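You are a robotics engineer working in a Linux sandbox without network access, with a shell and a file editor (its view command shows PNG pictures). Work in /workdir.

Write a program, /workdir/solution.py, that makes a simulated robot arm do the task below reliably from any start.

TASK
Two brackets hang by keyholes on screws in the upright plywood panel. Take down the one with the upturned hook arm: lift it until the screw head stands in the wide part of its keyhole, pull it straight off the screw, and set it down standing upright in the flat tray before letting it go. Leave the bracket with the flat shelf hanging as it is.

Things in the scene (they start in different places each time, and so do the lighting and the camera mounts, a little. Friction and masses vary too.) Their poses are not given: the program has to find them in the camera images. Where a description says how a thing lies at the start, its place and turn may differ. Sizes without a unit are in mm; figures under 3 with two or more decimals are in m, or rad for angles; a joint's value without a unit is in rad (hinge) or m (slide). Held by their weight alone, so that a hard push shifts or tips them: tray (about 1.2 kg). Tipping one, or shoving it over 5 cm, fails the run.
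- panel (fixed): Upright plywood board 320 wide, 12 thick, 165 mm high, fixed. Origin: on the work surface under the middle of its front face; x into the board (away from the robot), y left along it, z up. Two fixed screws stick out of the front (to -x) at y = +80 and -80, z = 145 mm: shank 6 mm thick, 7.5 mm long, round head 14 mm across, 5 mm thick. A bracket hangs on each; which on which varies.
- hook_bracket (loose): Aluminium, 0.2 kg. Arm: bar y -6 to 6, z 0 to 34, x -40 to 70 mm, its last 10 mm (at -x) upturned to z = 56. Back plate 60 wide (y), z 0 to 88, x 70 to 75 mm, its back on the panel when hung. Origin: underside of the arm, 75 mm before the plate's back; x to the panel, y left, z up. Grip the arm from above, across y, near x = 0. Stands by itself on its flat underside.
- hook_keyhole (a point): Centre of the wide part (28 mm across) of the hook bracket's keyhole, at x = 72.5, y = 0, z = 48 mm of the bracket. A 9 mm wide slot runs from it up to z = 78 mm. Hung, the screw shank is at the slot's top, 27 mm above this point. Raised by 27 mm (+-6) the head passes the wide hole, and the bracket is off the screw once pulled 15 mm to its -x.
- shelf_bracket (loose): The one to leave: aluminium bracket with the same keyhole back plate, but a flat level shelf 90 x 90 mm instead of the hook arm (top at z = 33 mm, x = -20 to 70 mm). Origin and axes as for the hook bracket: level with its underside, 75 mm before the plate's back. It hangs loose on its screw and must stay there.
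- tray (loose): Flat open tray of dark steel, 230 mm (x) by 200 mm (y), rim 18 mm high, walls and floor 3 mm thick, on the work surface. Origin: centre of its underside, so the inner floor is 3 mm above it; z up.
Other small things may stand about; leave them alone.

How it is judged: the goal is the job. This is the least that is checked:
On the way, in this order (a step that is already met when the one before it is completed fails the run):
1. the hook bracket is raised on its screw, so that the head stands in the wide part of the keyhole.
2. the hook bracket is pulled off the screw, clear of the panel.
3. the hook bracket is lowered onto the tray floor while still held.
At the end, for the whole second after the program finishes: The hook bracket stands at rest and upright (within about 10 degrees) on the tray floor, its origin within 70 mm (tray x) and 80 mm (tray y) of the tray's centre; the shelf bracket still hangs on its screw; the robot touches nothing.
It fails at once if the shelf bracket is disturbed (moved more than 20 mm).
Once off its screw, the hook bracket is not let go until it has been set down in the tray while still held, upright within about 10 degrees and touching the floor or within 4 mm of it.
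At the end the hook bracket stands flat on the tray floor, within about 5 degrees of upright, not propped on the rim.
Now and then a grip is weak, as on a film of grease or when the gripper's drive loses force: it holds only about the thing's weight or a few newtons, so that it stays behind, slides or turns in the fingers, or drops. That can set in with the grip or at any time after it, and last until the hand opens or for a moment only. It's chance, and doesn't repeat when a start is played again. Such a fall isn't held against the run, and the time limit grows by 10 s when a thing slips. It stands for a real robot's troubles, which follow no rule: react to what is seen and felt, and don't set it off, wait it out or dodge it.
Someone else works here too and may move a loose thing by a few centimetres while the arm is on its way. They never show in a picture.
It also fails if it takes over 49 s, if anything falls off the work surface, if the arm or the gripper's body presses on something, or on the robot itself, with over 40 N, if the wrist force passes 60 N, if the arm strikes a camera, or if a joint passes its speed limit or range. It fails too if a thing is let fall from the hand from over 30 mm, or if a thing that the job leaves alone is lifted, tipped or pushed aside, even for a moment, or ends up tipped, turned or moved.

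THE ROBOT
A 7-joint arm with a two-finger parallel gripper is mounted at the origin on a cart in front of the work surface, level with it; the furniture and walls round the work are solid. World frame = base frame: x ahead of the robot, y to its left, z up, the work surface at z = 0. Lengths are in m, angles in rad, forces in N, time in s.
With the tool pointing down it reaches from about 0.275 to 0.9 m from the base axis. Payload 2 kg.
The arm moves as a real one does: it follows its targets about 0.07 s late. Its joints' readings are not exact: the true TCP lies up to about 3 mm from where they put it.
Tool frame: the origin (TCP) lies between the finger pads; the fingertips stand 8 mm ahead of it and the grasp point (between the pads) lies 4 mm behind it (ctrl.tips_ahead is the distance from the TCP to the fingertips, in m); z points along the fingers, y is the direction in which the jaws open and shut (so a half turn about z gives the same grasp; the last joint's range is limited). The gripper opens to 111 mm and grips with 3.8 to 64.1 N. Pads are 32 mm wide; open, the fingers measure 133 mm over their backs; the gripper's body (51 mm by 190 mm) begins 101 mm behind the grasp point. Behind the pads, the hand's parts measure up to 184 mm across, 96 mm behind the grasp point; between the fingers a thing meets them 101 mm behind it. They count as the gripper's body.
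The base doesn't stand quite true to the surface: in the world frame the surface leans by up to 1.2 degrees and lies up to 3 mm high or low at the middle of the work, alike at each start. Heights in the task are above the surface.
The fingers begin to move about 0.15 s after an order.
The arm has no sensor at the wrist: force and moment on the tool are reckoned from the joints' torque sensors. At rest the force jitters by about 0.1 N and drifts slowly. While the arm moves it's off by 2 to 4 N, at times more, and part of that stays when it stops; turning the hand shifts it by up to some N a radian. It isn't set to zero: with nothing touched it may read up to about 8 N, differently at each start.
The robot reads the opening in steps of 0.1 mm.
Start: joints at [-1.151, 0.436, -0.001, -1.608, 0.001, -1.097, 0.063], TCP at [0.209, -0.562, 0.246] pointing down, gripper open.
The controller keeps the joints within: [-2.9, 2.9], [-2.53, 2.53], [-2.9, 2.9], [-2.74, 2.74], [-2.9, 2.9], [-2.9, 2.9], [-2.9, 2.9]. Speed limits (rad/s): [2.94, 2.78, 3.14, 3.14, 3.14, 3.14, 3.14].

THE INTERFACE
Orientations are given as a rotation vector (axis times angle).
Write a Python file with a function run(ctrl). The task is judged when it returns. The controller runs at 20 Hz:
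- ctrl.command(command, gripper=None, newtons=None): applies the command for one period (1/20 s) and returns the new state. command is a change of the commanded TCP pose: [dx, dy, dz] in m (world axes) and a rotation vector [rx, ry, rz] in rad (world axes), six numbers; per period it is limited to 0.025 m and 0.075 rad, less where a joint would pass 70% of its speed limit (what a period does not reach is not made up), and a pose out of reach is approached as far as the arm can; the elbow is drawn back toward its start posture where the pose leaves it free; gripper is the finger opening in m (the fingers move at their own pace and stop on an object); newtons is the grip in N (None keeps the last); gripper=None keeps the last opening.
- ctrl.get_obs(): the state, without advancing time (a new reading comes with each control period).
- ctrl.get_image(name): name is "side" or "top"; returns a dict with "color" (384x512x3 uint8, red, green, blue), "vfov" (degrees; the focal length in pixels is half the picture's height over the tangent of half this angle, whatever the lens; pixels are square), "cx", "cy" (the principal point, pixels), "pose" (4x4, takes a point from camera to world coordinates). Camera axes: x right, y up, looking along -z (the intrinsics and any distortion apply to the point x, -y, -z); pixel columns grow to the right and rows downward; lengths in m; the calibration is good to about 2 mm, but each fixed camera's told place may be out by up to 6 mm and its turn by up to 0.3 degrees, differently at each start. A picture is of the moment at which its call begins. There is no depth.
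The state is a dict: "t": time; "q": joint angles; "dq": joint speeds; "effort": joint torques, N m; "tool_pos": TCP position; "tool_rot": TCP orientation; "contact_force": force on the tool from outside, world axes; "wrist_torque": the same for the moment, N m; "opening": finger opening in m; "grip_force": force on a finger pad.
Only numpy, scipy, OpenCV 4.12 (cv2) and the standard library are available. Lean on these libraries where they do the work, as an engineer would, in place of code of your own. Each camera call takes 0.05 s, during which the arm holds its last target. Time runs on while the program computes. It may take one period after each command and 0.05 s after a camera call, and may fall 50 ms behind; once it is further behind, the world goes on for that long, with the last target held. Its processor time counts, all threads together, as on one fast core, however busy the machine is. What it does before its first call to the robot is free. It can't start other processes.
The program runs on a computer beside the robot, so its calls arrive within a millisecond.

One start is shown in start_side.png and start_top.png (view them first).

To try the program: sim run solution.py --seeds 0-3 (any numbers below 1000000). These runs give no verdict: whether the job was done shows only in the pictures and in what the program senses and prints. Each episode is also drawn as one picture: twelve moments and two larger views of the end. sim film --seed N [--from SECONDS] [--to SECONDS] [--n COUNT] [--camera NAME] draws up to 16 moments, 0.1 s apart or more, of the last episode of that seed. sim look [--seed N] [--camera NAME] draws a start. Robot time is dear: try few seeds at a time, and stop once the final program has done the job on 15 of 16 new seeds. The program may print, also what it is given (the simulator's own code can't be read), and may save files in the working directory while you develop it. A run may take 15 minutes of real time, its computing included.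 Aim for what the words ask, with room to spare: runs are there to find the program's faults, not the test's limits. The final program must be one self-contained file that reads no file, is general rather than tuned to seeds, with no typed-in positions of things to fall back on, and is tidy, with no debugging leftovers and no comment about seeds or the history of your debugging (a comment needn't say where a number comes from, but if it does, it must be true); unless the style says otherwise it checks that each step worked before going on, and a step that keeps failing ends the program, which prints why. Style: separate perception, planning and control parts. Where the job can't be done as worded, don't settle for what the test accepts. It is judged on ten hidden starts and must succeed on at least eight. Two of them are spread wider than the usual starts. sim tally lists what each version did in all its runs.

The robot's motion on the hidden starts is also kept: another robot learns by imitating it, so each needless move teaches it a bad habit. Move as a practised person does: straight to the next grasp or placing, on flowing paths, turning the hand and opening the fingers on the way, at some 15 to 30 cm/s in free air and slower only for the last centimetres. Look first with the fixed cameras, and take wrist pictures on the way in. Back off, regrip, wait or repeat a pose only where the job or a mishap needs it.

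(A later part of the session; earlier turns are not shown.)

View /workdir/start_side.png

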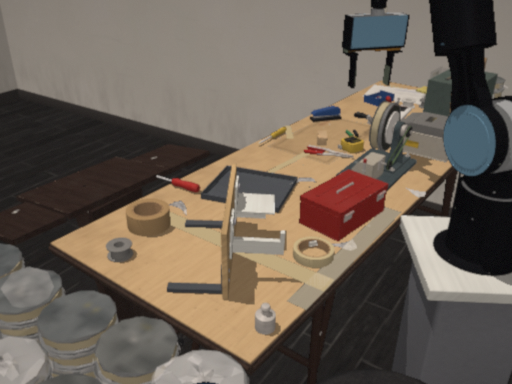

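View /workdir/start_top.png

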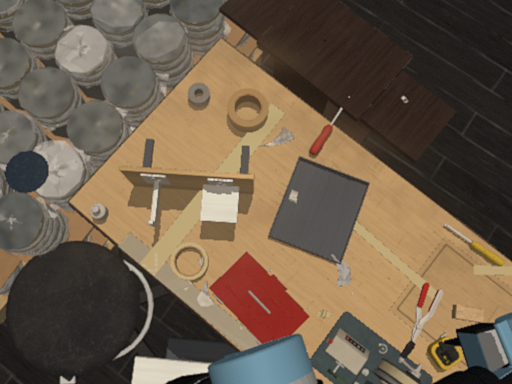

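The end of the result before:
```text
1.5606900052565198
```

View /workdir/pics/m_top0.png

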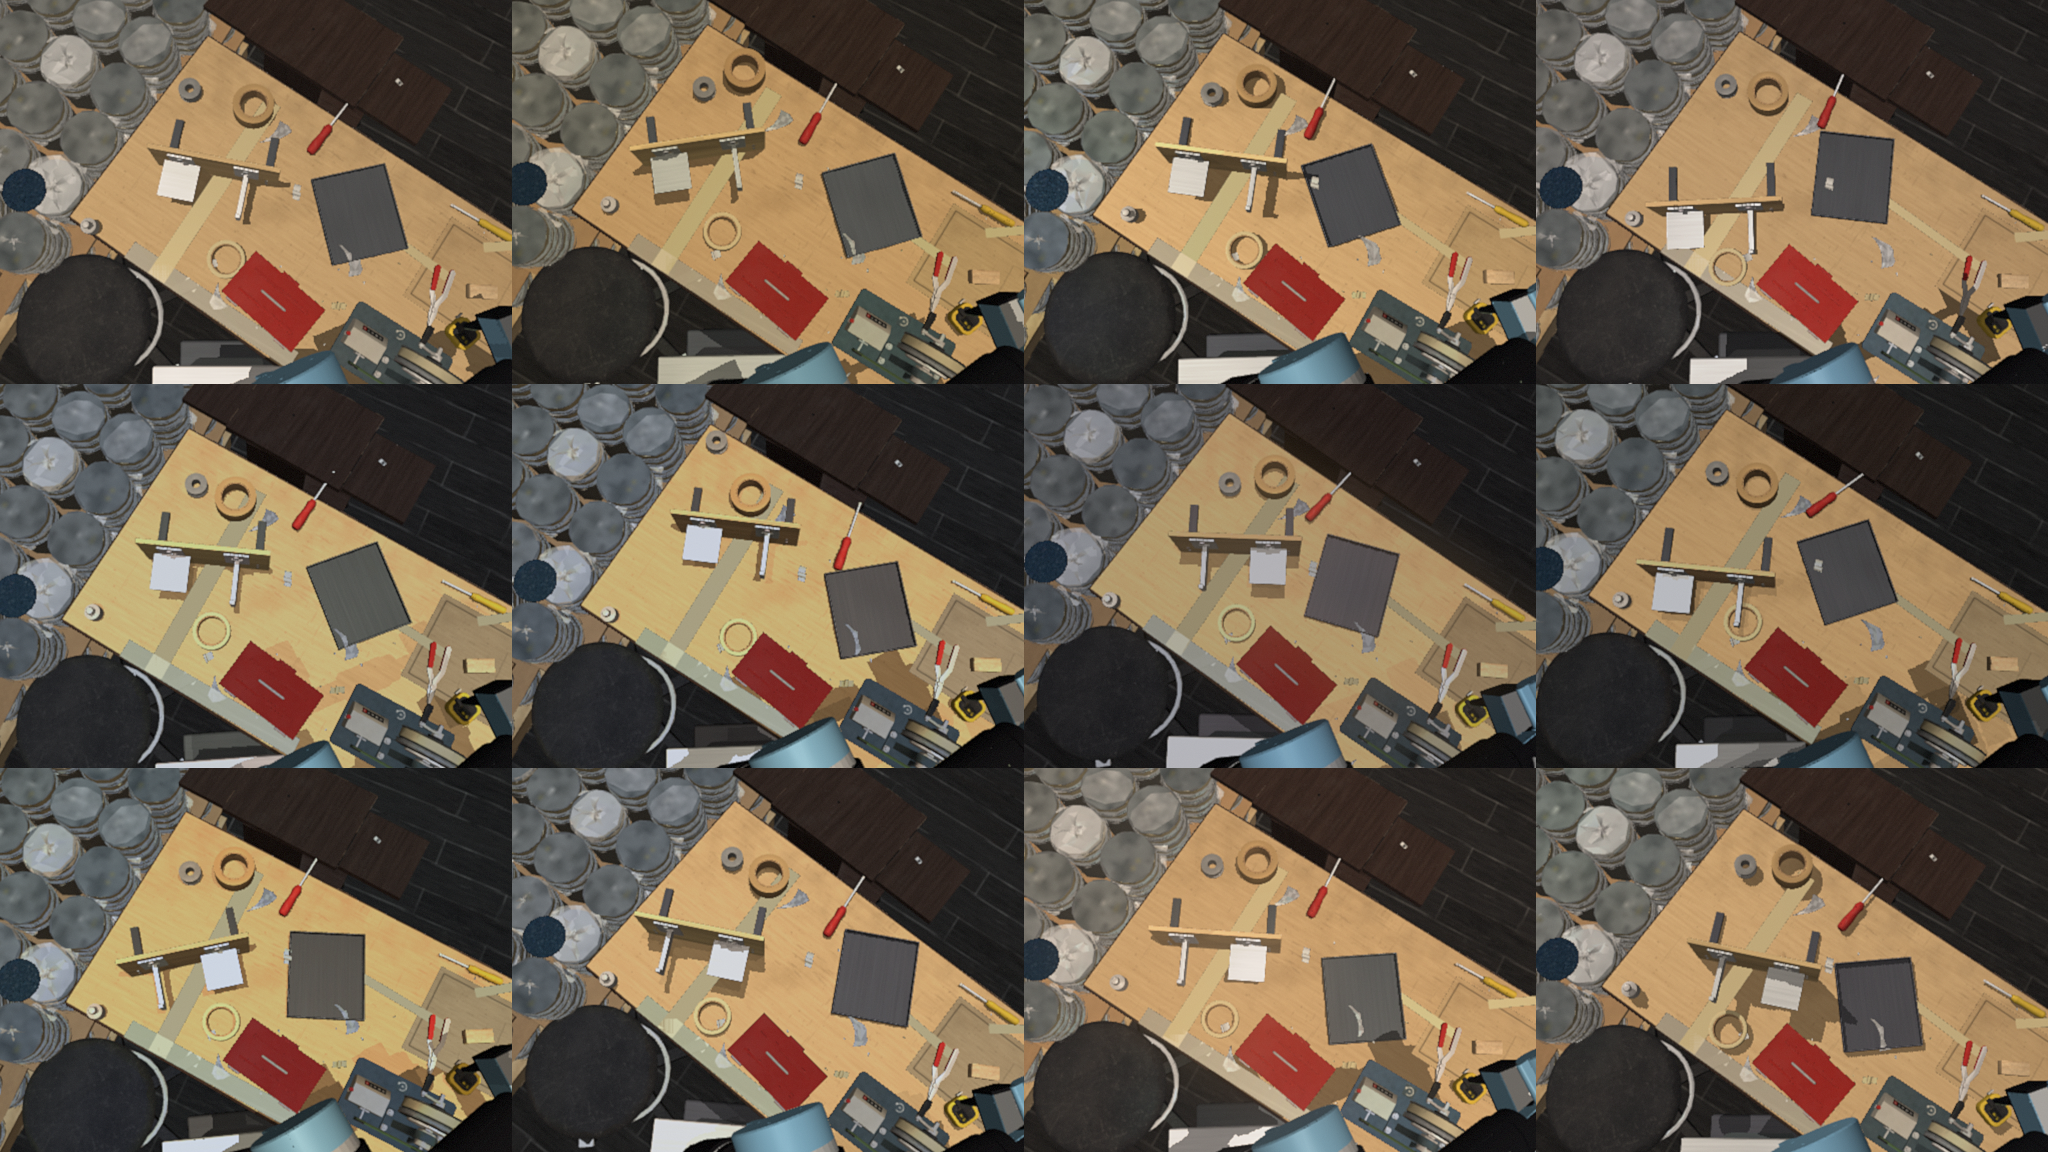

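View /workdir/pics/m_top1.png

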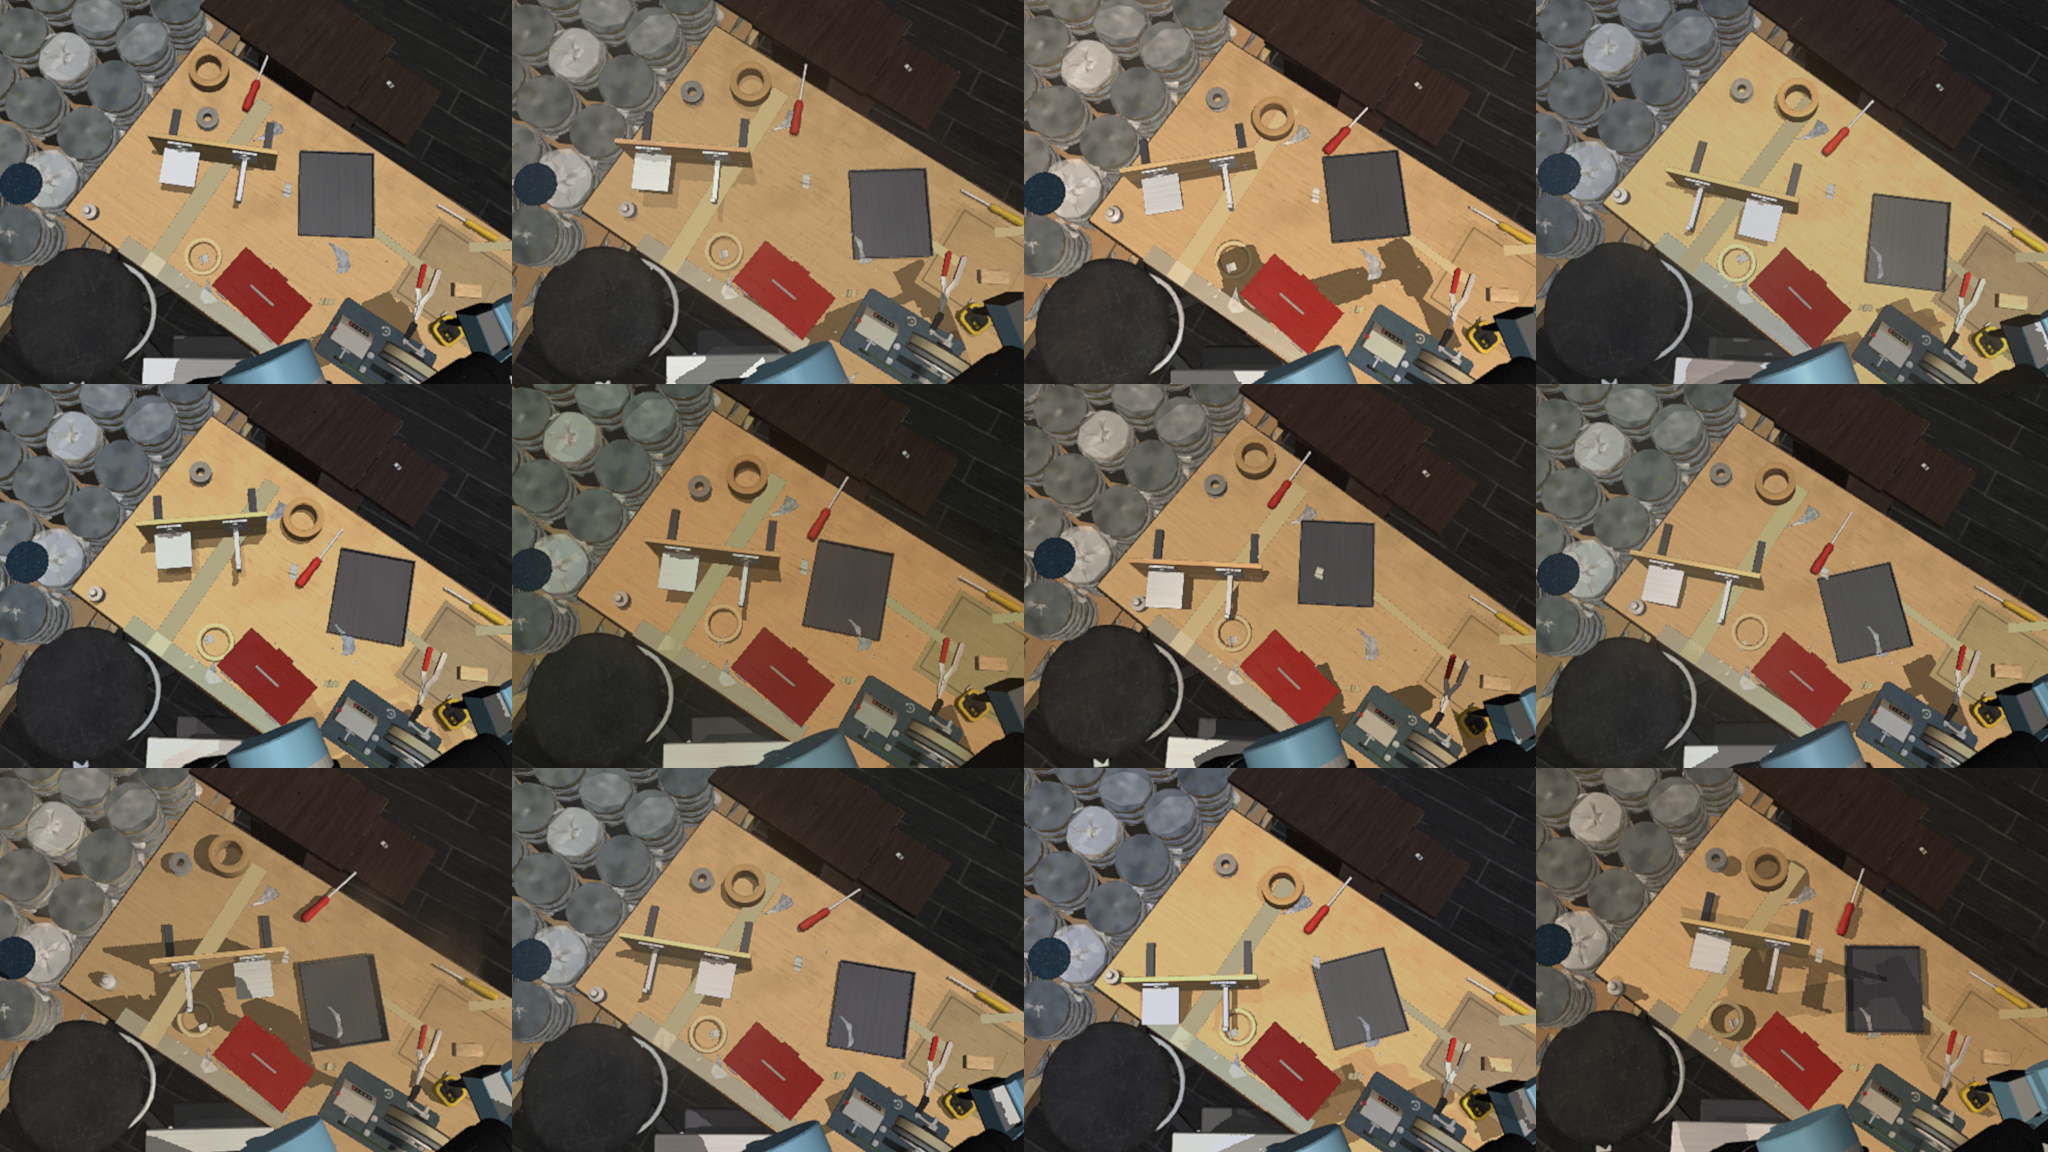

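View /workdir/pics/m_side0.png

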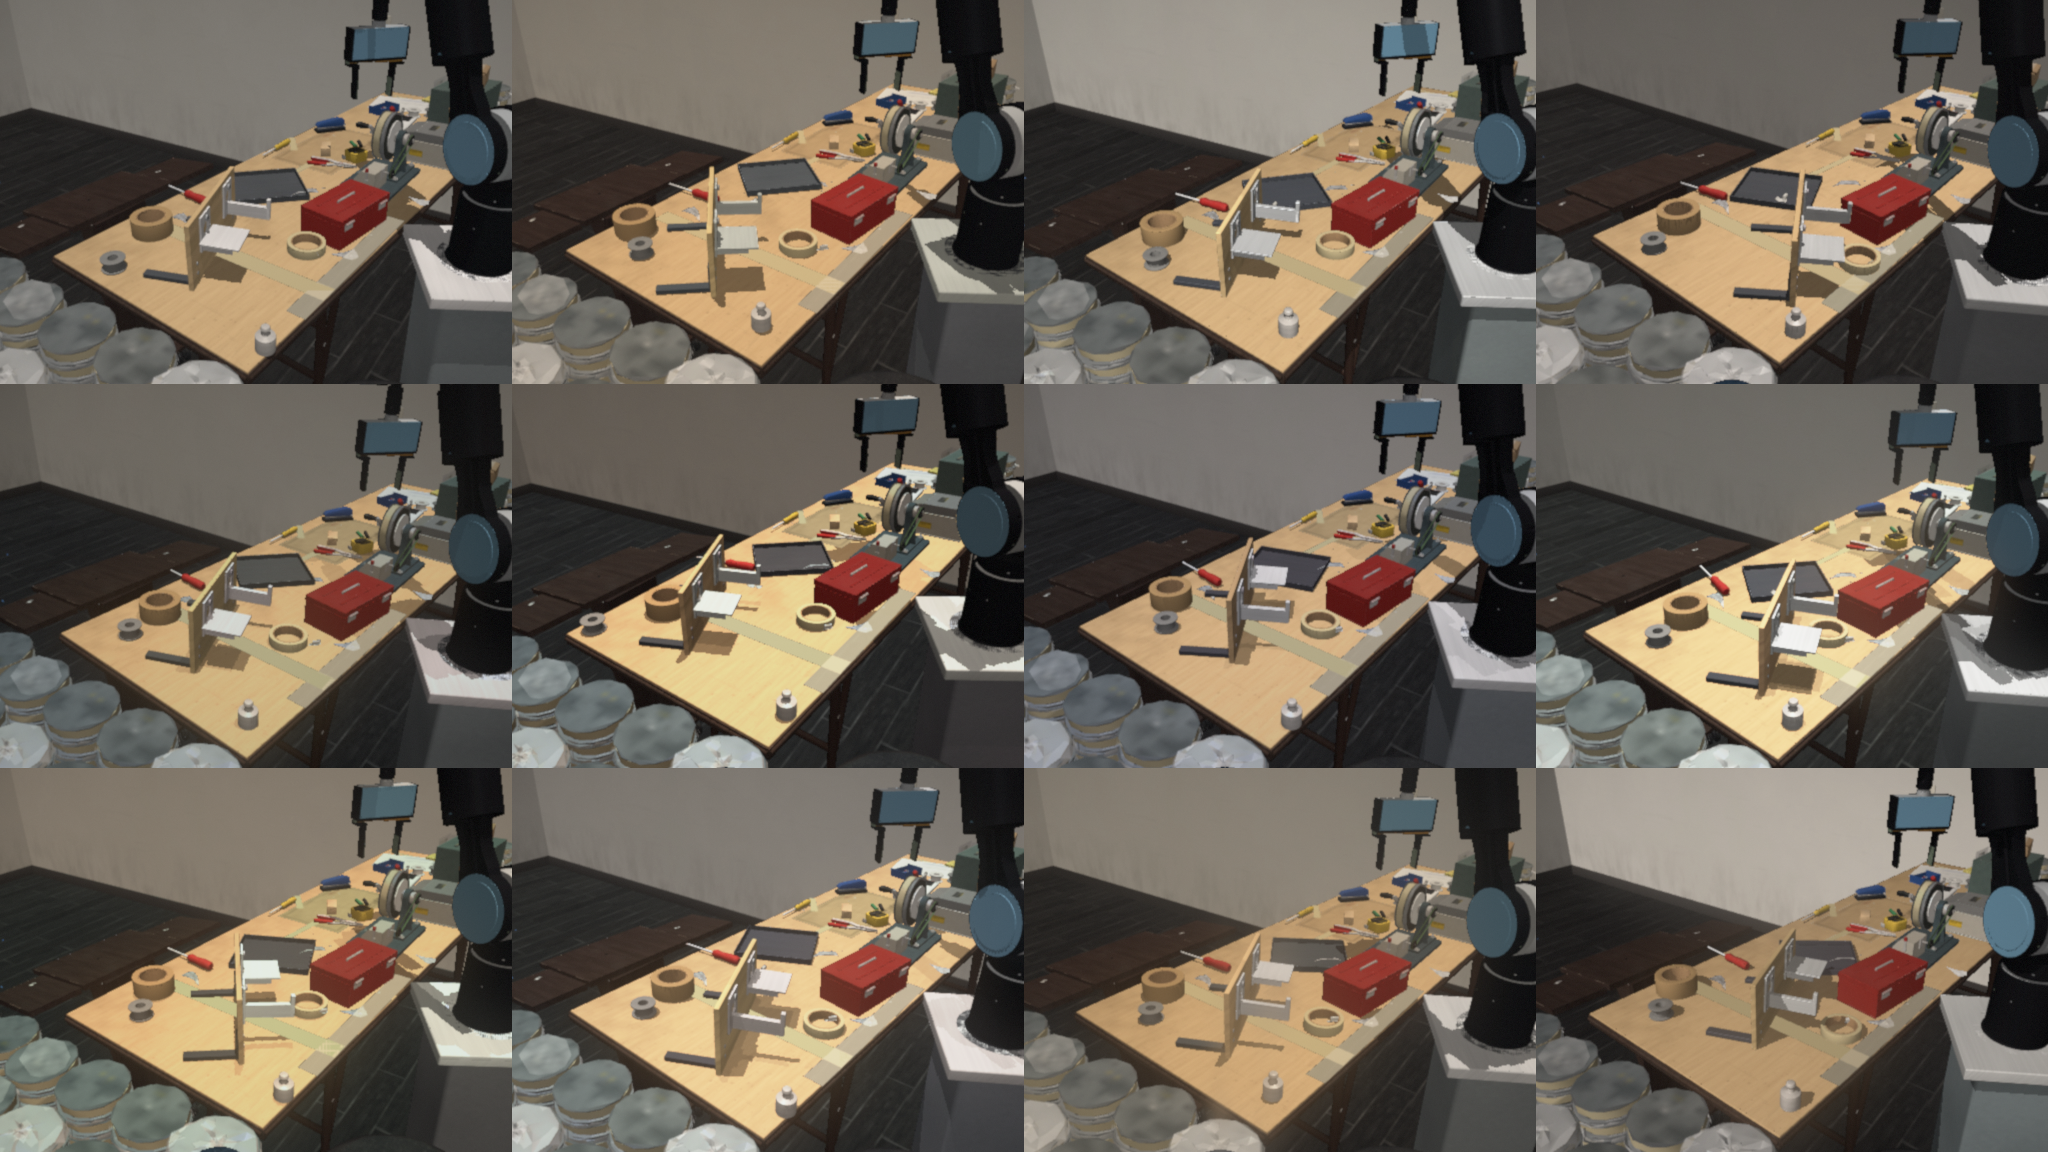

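```bash
cd /workdir; python3 - <<'E'
import pickle,cv2,numpy as np
rows=[]
for s in (0,8,11,20):
    d=pickle.load(open(f'data/s{s}.pkl','rb'))
    a=d['top']['color'][135:255,110:310]; b=d['side']['color'][160:280,160:360]
    rows.append(cv2.resize(np.hstack([a,b]),None,fx=4,fy=4,interpolation=cv2.INTER_CUBIC))
cv2.imwrite('pics/z.png',np.vstack(rows)[...,::-1])
d=pickle.load(open(f'data/s2.pkl','rb'))
cv2.imwrite('pics/z2.png',cv2.resize(np.vstack([d['top']['color'],d['side']['color']]),None,fx=2.5,fy=2.5,interpolation=cv2.INTER_CUBIC)[...,::-1])
E
```

View /workdir/pics/z.png

View /workdir/pics/z2.png

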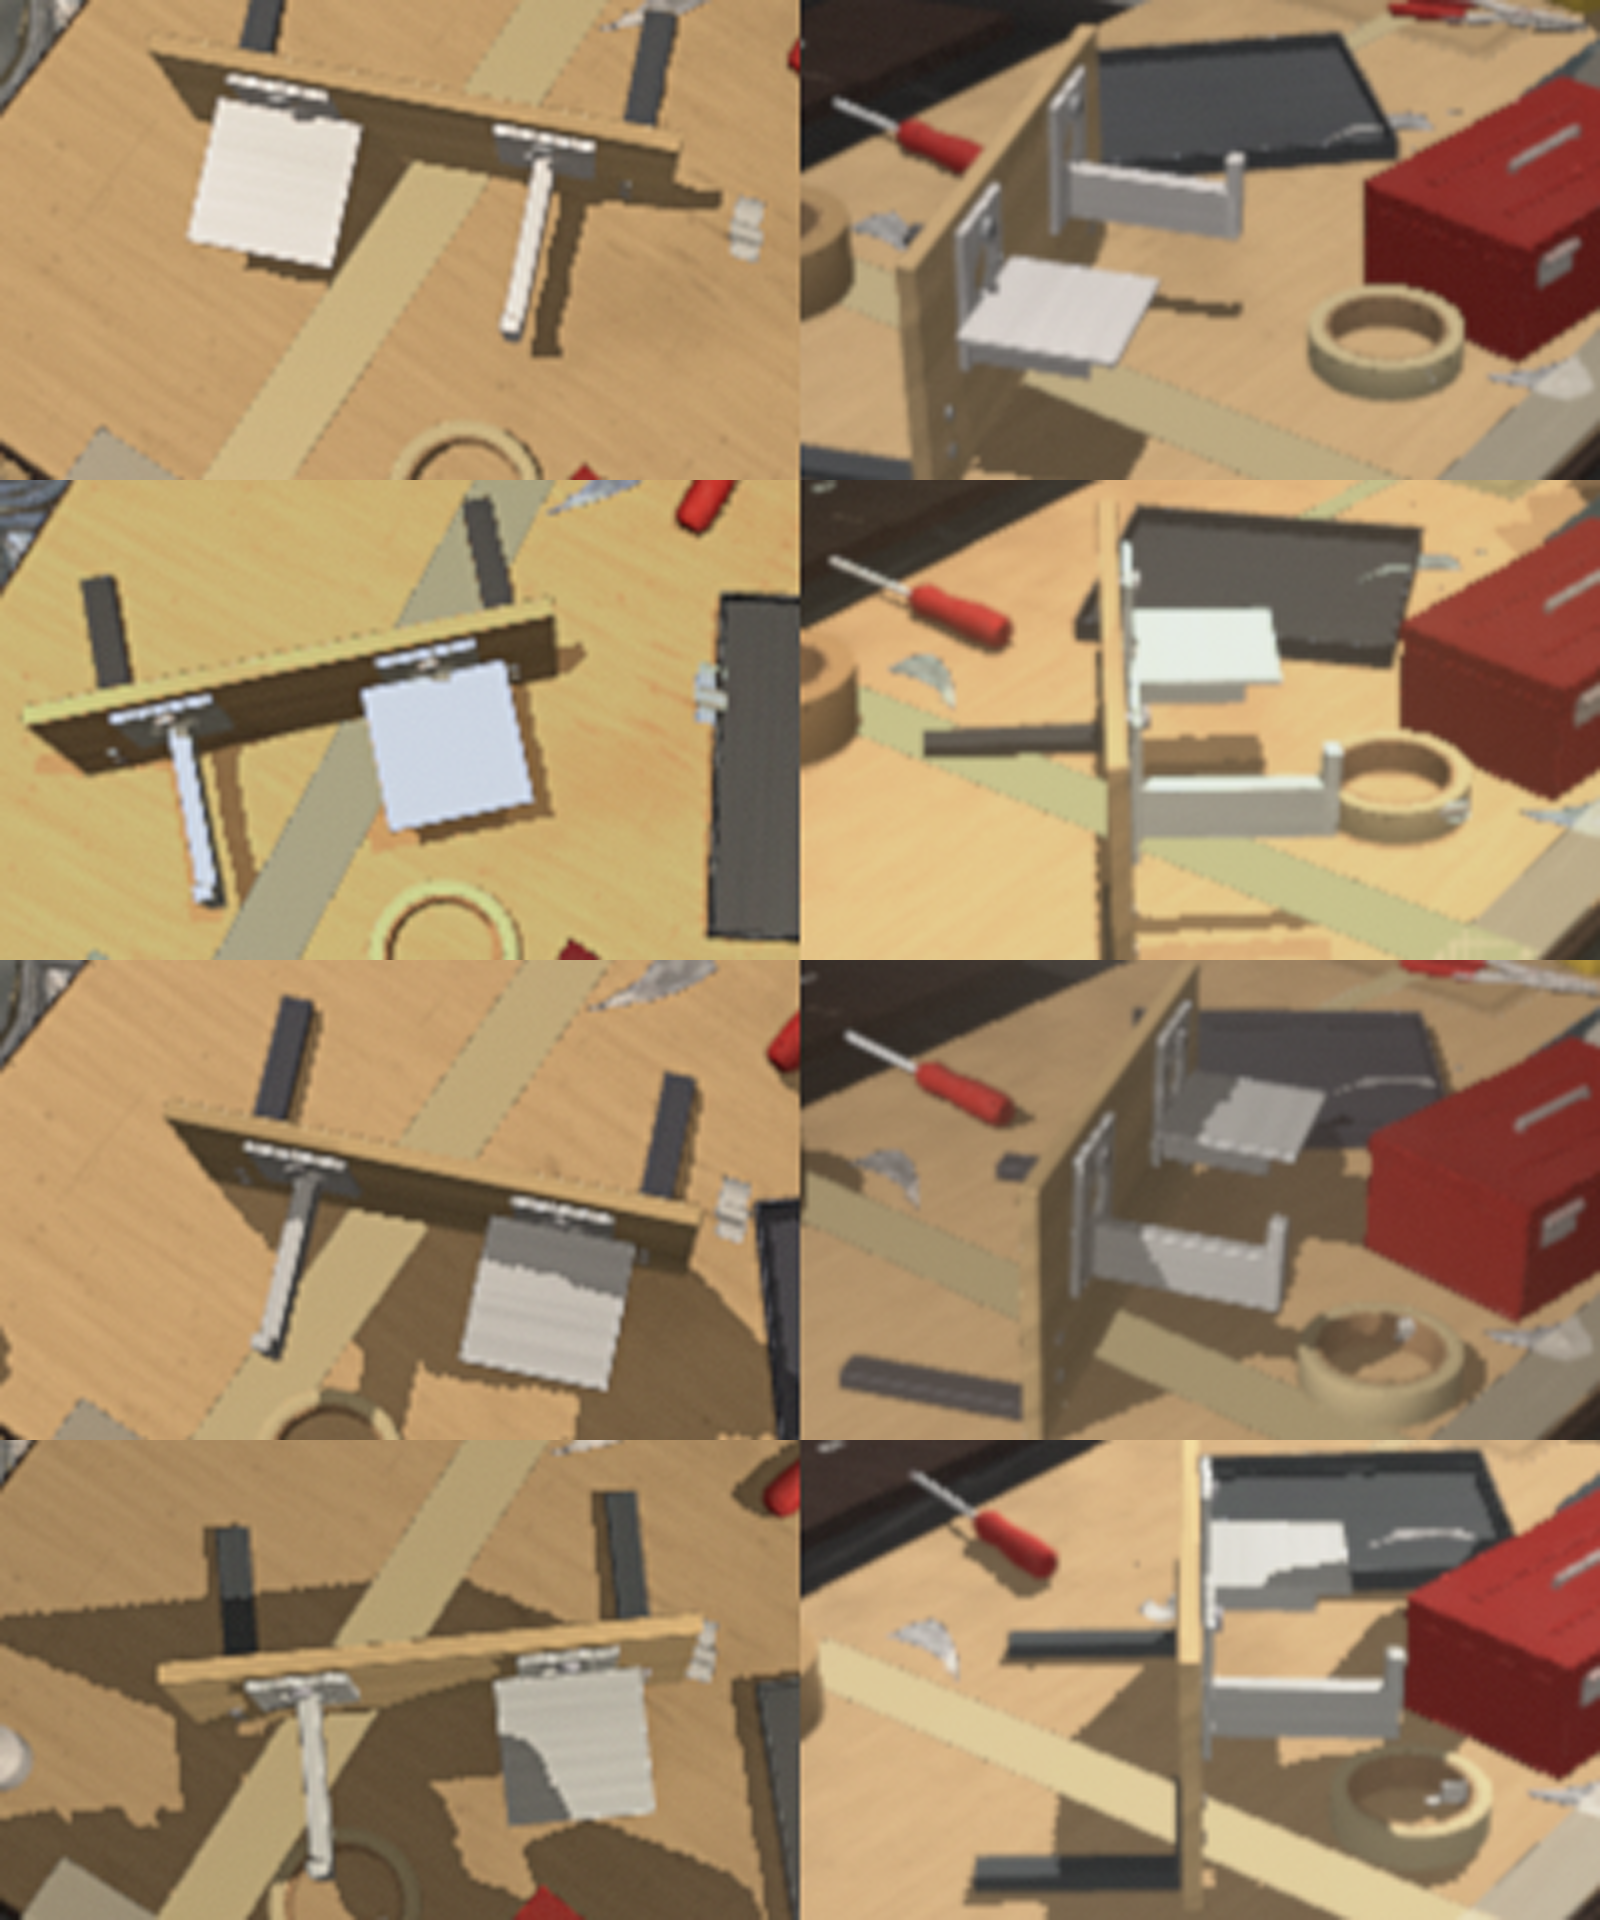

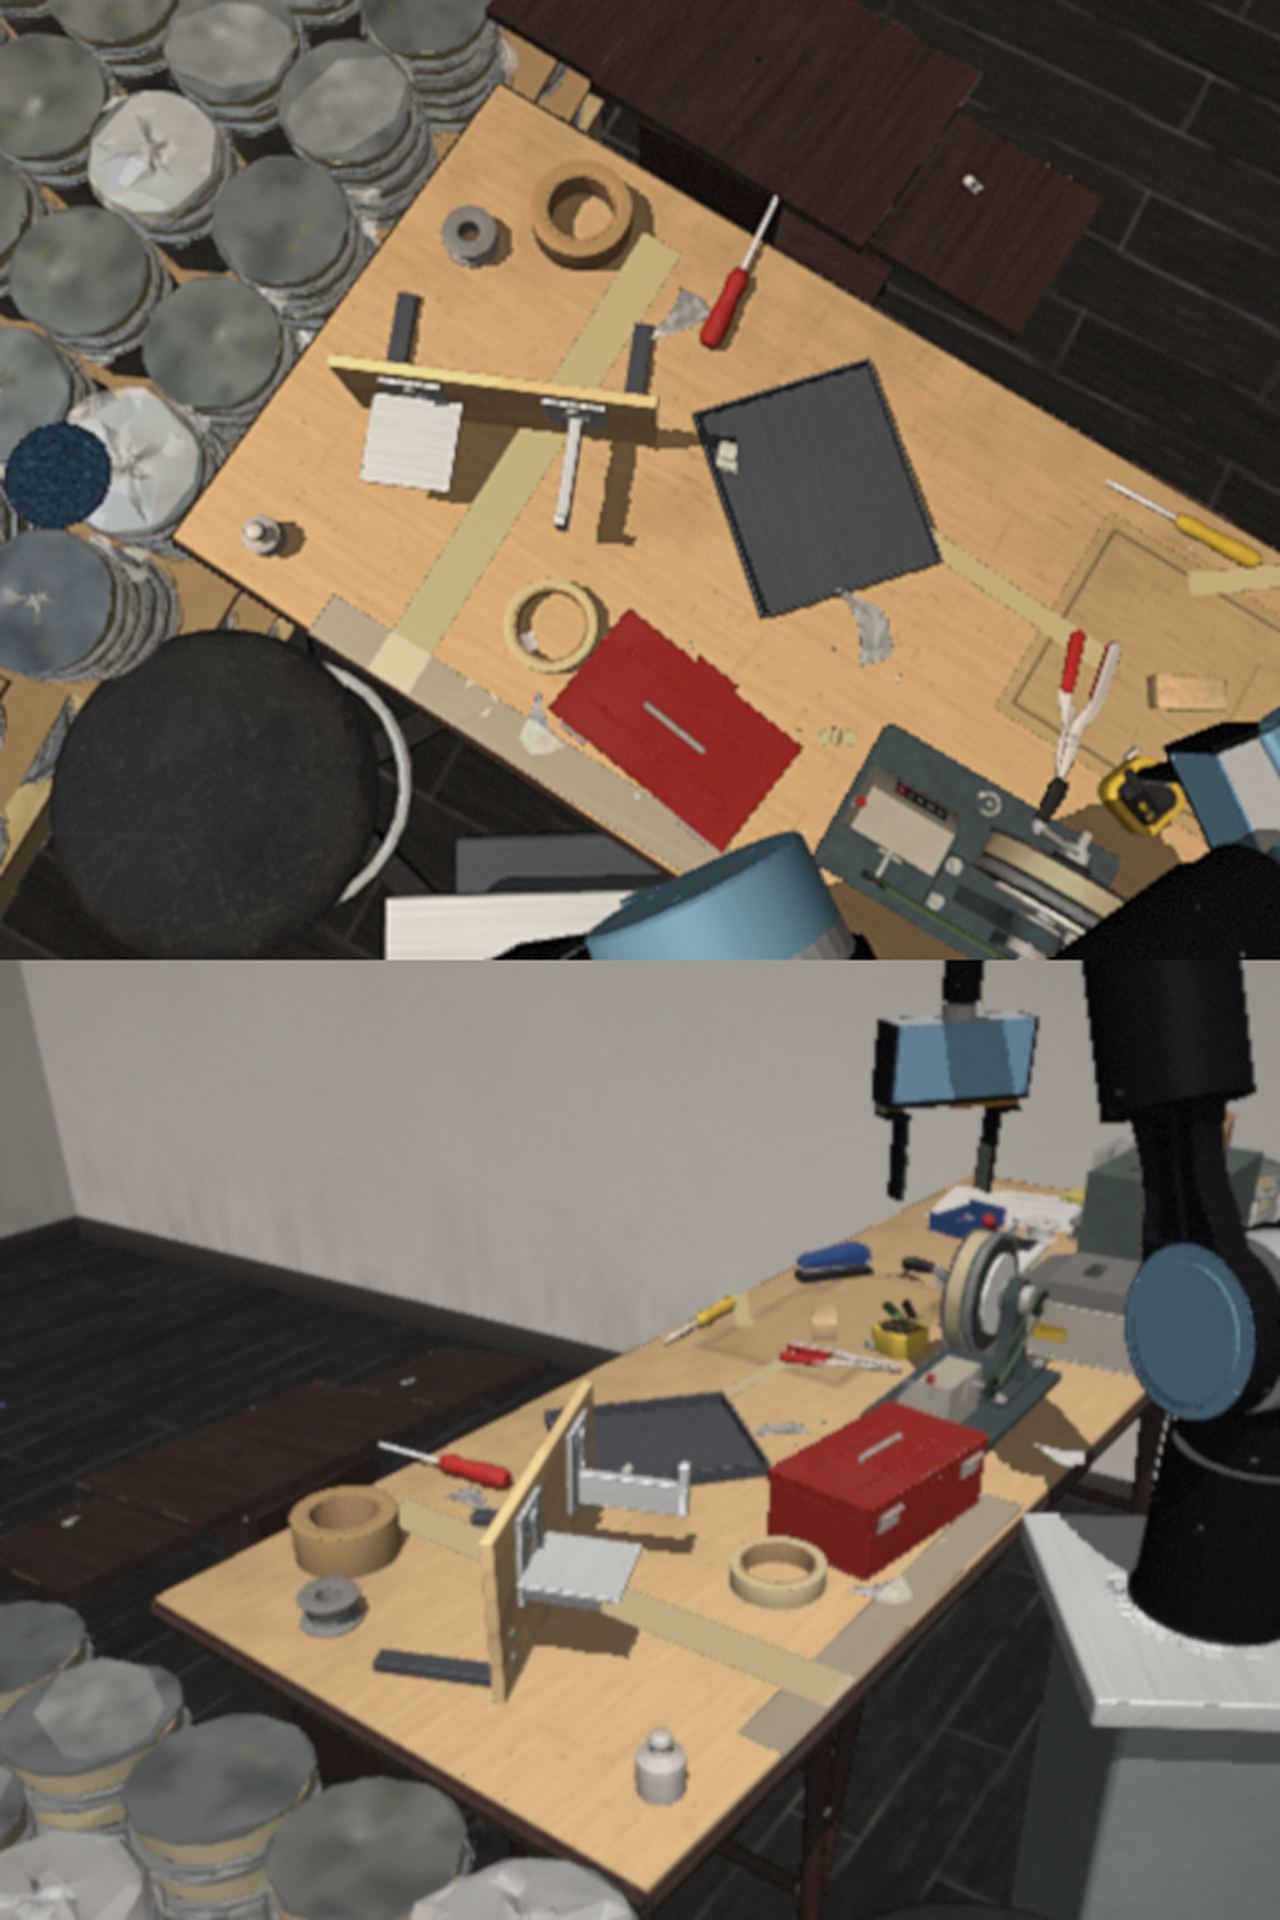

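```bash
cd /workdir; cat > p_head.py <<'E'
"""Take the hook bracket off its keyhole screw and stand it in the tray.

Parts: geometry (shapes and poses), perception (pictures -> poses), planning
(poses -> grasps and paths), control (paths and forces -> commands), and the job.
Poses are 4x4 matrices in the world frame; lengths are in m unless marked.
"""
import itertools

import cv2
import numpy as np
from scipy.ndimage import gaussian_filter1d
from scipy.optimize import least_squares
from scipy.spatial.transform import Rotation

cv2.setNumThreads(1)


class JobError(Exception):
    """A step cannot be completed; the message says why."""


# ---------------------------------------------------------------- geometry

X, Y, Z = np.eye(3)


def boxes_mm(*spans):
    """Boxes (x0, x1, y0, y1, z0, z1) in mm -> array [box, low/high, axis] in m."""
    return np.array(spans, float).reshape(-1, 3, 2).transpose(0, 2, 1) / 1000


HOOK = boxes_mm((-40, 70, -6, 6, 0, 34), (-40, -30, -6, 6, 34, 56), (70, 75, -30, 30, 0, 88))
SHELF = boxes_mm((-20, 70, -45, 45, 29, 33), (70, 75, -30, 30, 0, 88))
PANEL = boxes_mm((0, 12, -160, 160, 0, 165))
TRAY = boxes_mm((-115, 115, -100, 100, 0, 18))
TRAY_FLOOR = 0.003
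SCREW_Y = 0.080
HUNG_ORIGIN = np.array([-0.075, 0.0, 0.070])    # a hung bracket's origin, in the panel frame
HOOK_MIDDLE = np.array([0.0175, 0.0, 0.0])      # middle of the hook bracket's footprint
KEYHOLE_LIFT = 0.027


def pose(position=(0, 0, 0), rotvec=(0, 0, 0)):
    T = np.eye(4)
    T[:3, :3] = cv2.Rodrigues(np.asarray(rotvec, float))[0]
    T[:3, 3] = position
    return T


def inv(T):
    return np.linalg.inv(T)


def apply(T, points):
    return points @ T[:3, :3].T + T[:3, 3]


def shifted(T, offset):
    return pose(offset) @ T


def turn_between(A, B):
    """World rotation vector that takes the orientation of A to that of B."""
    return Rotation.from_matrix(B[:3, :3] @ A[:3, :3].T).as_rotvec()


def heading(T):
    return np.arctan2(T[1, 0], T[0, 0])


def lean(direction):
    """Angle between a unit vector and straight up."""
    return np.arccos(np.clip(direction[2], -1, 1))


def corners(boxes):
    picks = np.array(list(itertools.product((0, 1), repeat=3)))
    return boxes[:, picks, np.arange(3)]


def hung_offset(side):
    return HUNG_ORIGIN + side * SCREW_Y * Y


def hand_boxes(opening):
    """Fingers, gripper body and wrist in the tool frame."""
    gap = 500 * opening
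    return boxes_mm((-18, 18, gap, gap + 14, -105, 8), (-18, 18, -gap - 14, -gap, -105, 8),
                    (-30, 30, -97, 97, -200, -100), (-55, 55, -55, 55, -400, -200))


E
cat > p_perc.py <<'E'
# -------------------------------------------------------------- perception

class View:
    """One picture, its camera, and maps (0..1) of what the pixels are made of."""

    def __init__(self, shot, shift=(0.0, 0.0)):
        self.color = shot["color"]
        self.eye = shot["pose"][:3, 3]
        self.axes = shot["pose"][:3, :3] * [1, -1, -1]
        self.focal = self.color.shape[0] / 2 / np.tan(np.radians(shot["vfov"]) / 2)
        self.centre = np.array([shot["cx"], shot["cy"]]) + shift

        # Colours are taken relative to the bench's wood, which cancels the lighting.
        red, green, blue = cv2.split(self.color.astype(np.float32) + 1)
        r, g, b = red[::4, ::4], green[::4, ::4], blue[::4, ::4]
        bench = (r > 90) & (b < 0.75 * r) & (g > 0.65 * r)
        wood_ratio, wood_red = np.median(b[bench] / r[bench]), np.median(r[bench])
        blueness = blue / red / wood_ratio
        light = blue / (wood_ratio * wood_red)
        grey = ramp(blueness, 1.2, 1.5) * ramp(blueness, 2.9, 2.4)
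        self.metal = grey * ramp(light, 0.45, 1.15)
        self.steel = grey * ramp(light, 1.25, 1.0) * ramp(light, 0.2, 0.32)
        self.wood = ramp(blueness, 1.45, 1.2) * ramp(light, 0.25, 0.35)

    def project(self, points):
        local = (points - self.eye) @ self.axes
        return self.focal * local[..., :2] / local[..., 2:] + self.centre

    def rays(self, pixels):
        flat = (pixels - self.centre) / self.focal
        return flat @ self.axes[:, :2].T + self.axes[:, 2]

    def on_level(self, pixels, height):
        rays = self.rays(np.asarray(pixels, float))
        return self.eye + rays * (height - self.eye[2]) / rays[..., 2:]

    def blocked(self, rays, boxes, T, reach=np.inf):
        """Which rays from the camera meet one of the boxes within `reach` ray lengths."""
        local = (rays @ T[:3, :3] + 1e-12).T
        hits = (boxes - apply(inv(T), self.eye))[..., None] / local
        enter, leave = hits.min(1).max(1), hits.max(1).min(1)
        return ((enter < leave) & (enter < reach)).any(0)

    def silhouette(self, bodies):
        """Mask of the pixels covered by the (boxes, pose) pairs."""
        mask = np.zeros(self.color.shape[:2], np.uint8)
        for boxes, T in bodies:
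            fill_boxes(mask, self.project(apply(T, corners(boxes))))
        return mask


def ramp(values, zero_at, one_at):
    return np.clip((values - zero_at) / (one_at - zero_at), 0, 1)


def sample(image, pixels):
    return cv2.remap(image, pixels.astype(np.float32), None, cv2.INTER_LINEAR)


def fill_boxes(mask, box_pixels):
    for points in np.round(16 * box_pixels).astype(np.int32):
        cv2.fillConvexPoly(mask, cv2.convexHull(points), 1, shift=4)


class Outline:
    """Points along the edges of a body made of boxes."""

    def __init__(self, boxes, spacing=0.004):
        self.boxes = boxes
        rows = []
        for box, axis, i, j in itertools.product(boxes, range(3), (0, 1), (0, 1)):
            u, v = (axis + 1) % 3, (axis + 2) % 3
            count = max(1, round((box[1, axis] - box[0, axis]) / spacing))
            row = np.zeros((count, 4, 3))
            row[:, 0, axis] = np.linspace(*box[:, axis], 2 * count + 1)[1::2]
            row[:, 0, u], row[:, 0, v] = box[i, u], box[j, v]
            row[:, 1, axis], row[:, 2, u], row[:, 3, v] = 1, 2 * i - 1, 2 * j - 1
            rows.append(row)
        self.points, self.along, self.face_a, self.face_b = np.concatenate(rows).transpose(1, 0, 2)

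    def visible(self, view, T, occluders):
        """The unhidden silhouette: body points, their pixels and outward image normals."""
        to_eye = apply(inv(T), view.eye) - self.points
        rim = (to_eye * self.face_a).sum(1) * (to_eye * self.face_b).sum(1) < 0
        points = self.points[rim]
        world = apply(T, points)
        pixels = view.project(world)
        tangent = view.project(apply(T, points + 1e-3 * self.along[rim])) - pixels
        outward = view.project(apply(T, points + 1e-3 * (self.face_a + self.face_b)[rim])) - pixels
        normals = tangent[:, ::-1] * [1, -1] / np.linalg.norm(tangent, axis=1, keepdims=True)
        normals *= np.sign((normals * outward).sum(1, keepdims=True))
        keep = ~view.blocked(view.rays(pixels + normals), self.boxes, T)
        for boxes, where in occluders:
            keep &= ~view.blocked(world - view.eye, boxes, where, reach=0.998)
        return points[keep], pixels[keep], normals[keep]


def find_edges(image, pixels, normals, reach):
    """Nearest clear fall of `image` along each normal: its pixel and its strength (0..1)."""
    if not len(pixels):
        return pixels, np.zeros(0)
    steps = np.arange(-reach - 1, reach + 1.01, 0.25)
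    profile = sample(image, pixels[:, None] + steps[:, None] * normals[:, None])
    fall = profile[:, :-8] - profile[:, 8:]
    sharp = fall + profile[:, 2:-6] - profile[:, 6:-2]
    steps = steps[4:-4]
    best = np.argmax(sharp * np.exp(-0.5 * (steps / reach) ** 2), axis=1)
    return pixels + steps[best, None] * normals, ramp(fall[np.arange(len(best)), best], 0.1, 0.5)


def fit_pose(outline, guess, views, images, spread, occluders=(), reaches=(4, 3, 2), shift_px=0.5):
    """Fit a body's silhouette to the edges in `images`, one for each view.

    `spread` is how far the guess may be out, in the body's axes (3 shifts, 3 turns), and
    `shift_px` how far each picture may be displaced by its camera's mounting error.
    Returns the pose, each picture's displacement and the share of silhouette matched in each.
    """
    scale = np.concatenate([spread, np.full(2 * len(views), shift_px)])

    def unpack(v):
        v = v * scale
        return guess @ pose(v[:3], v[3:6]), v[6:].reshape(-1, 2)

    def misses(v, matches):
        T, shifts = unpack(v)
        return [((view.project(apply(T, points)) + shift - edges) * normals).sum(1)
                for view, shift, (points, normals, edges, _) in zip(views, shifts, matches)]

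    def residuals(v, matches, weights):
        miss = np.concatenate(misses(v, matches))
        return np.concatenate([weights * miss / (1 + miss ** 2) ** 0.35, v])

    v = np.zeros(len(scale))
    for reach in reaches:
        T, shifts = unpack(v)
        matches = []
        for view, image, shift in zip(views, images, shifts):
            points, pixels, normals = outline.visible(view, T, occluders)
            matches.append((points, normals, *find_edges(image, pixels + shift, normals, reach)))
        weights = np.concatenate([match[3] for match in matches])
        v = least_squares(residuals, v, args=(matches, weights), method="lm", x_scale=1.0, ftol=1e-2).x
    shares = [np.sum(match[3] * (np.abs(miss) < 1.2)) / max(len(miss), 10)
              for match, miss in zip(matches, misses(v, matches))]
    return *unpack(v), shares


def match_shape(view, inside, outside, boxes, poses):
    """Slide the body's silhouette, at each of the poses, over a view from above.

    `inside` is the evidence wanted within the silhouette, `outside` that wanted around it.
    Returns (score, pose moved level to the best place) for each pose, best first.
    """
    found = []
    for T in poses:
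        world = apply(T, corners(boxes))
        pixels = view.project(world)
        corner = np.floor(pixels.min((0, 1))) - 4
        mask = np.zeros((pixels.max((0, 1)) - corner + 5).astype(int)[::-1], np.uint8)
        fill_boxes(mask, pixels - corner)
        ring = cv2.dilate(mask, np.ones((7, 7), np.uint8)) - mask
        template = (mask / mask.sum() - ring / ring.sum()).astype(np.float32)
        _, score, _, where = cv2.minMaxLoc(cv2.matchTemplate(inside, template, cv2.TM_CCORR))
        middle = world.mean((0, 1))
        moved = view.on_level(view.project(middle) + where + outside - corner, middle[2])
        found.append((score, shifted(T, moved - middle)))
    return sorted(found, key=lambda item: -item[0])

E
cat > t1.py <<'E'
import pickle,time,sys
exec(open('p_head.py').read()+open('p_perc.py').read())
np.set_printoptions(precision=3,suppress=True,linewidth=200)
rows=[]
for s in (0,6,11,15,20,23):
    d=pickle.load(open(f'data/s{s}.pkl','rb'))
    t=time.time();a=View(d['top']);b=View(d['side']);print(time.time()-t)
    rows.append(np.hstack([np.dstack([v.metal,v.steel,v.wood*.5])[100:300,90:450] for v in (a,b)]))
cv2.imwrite('pics/z.png',cv2.resize(np.vstack(rows)*255,None,fx=2,fy=2))
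E
python3 t1.py
```

View /workdir/pics/z.png

```text
0.015475273132324219
0.012403011322021484
0.018517017364501953
0.014092683792114258
0.009269952774047852
0.008382558822631836
[ WARN:0@1.092] global loadsave.cpp:1063 imwrite_ Unsupported depth image for selected encoder is fallbacked to CV_8U.
```

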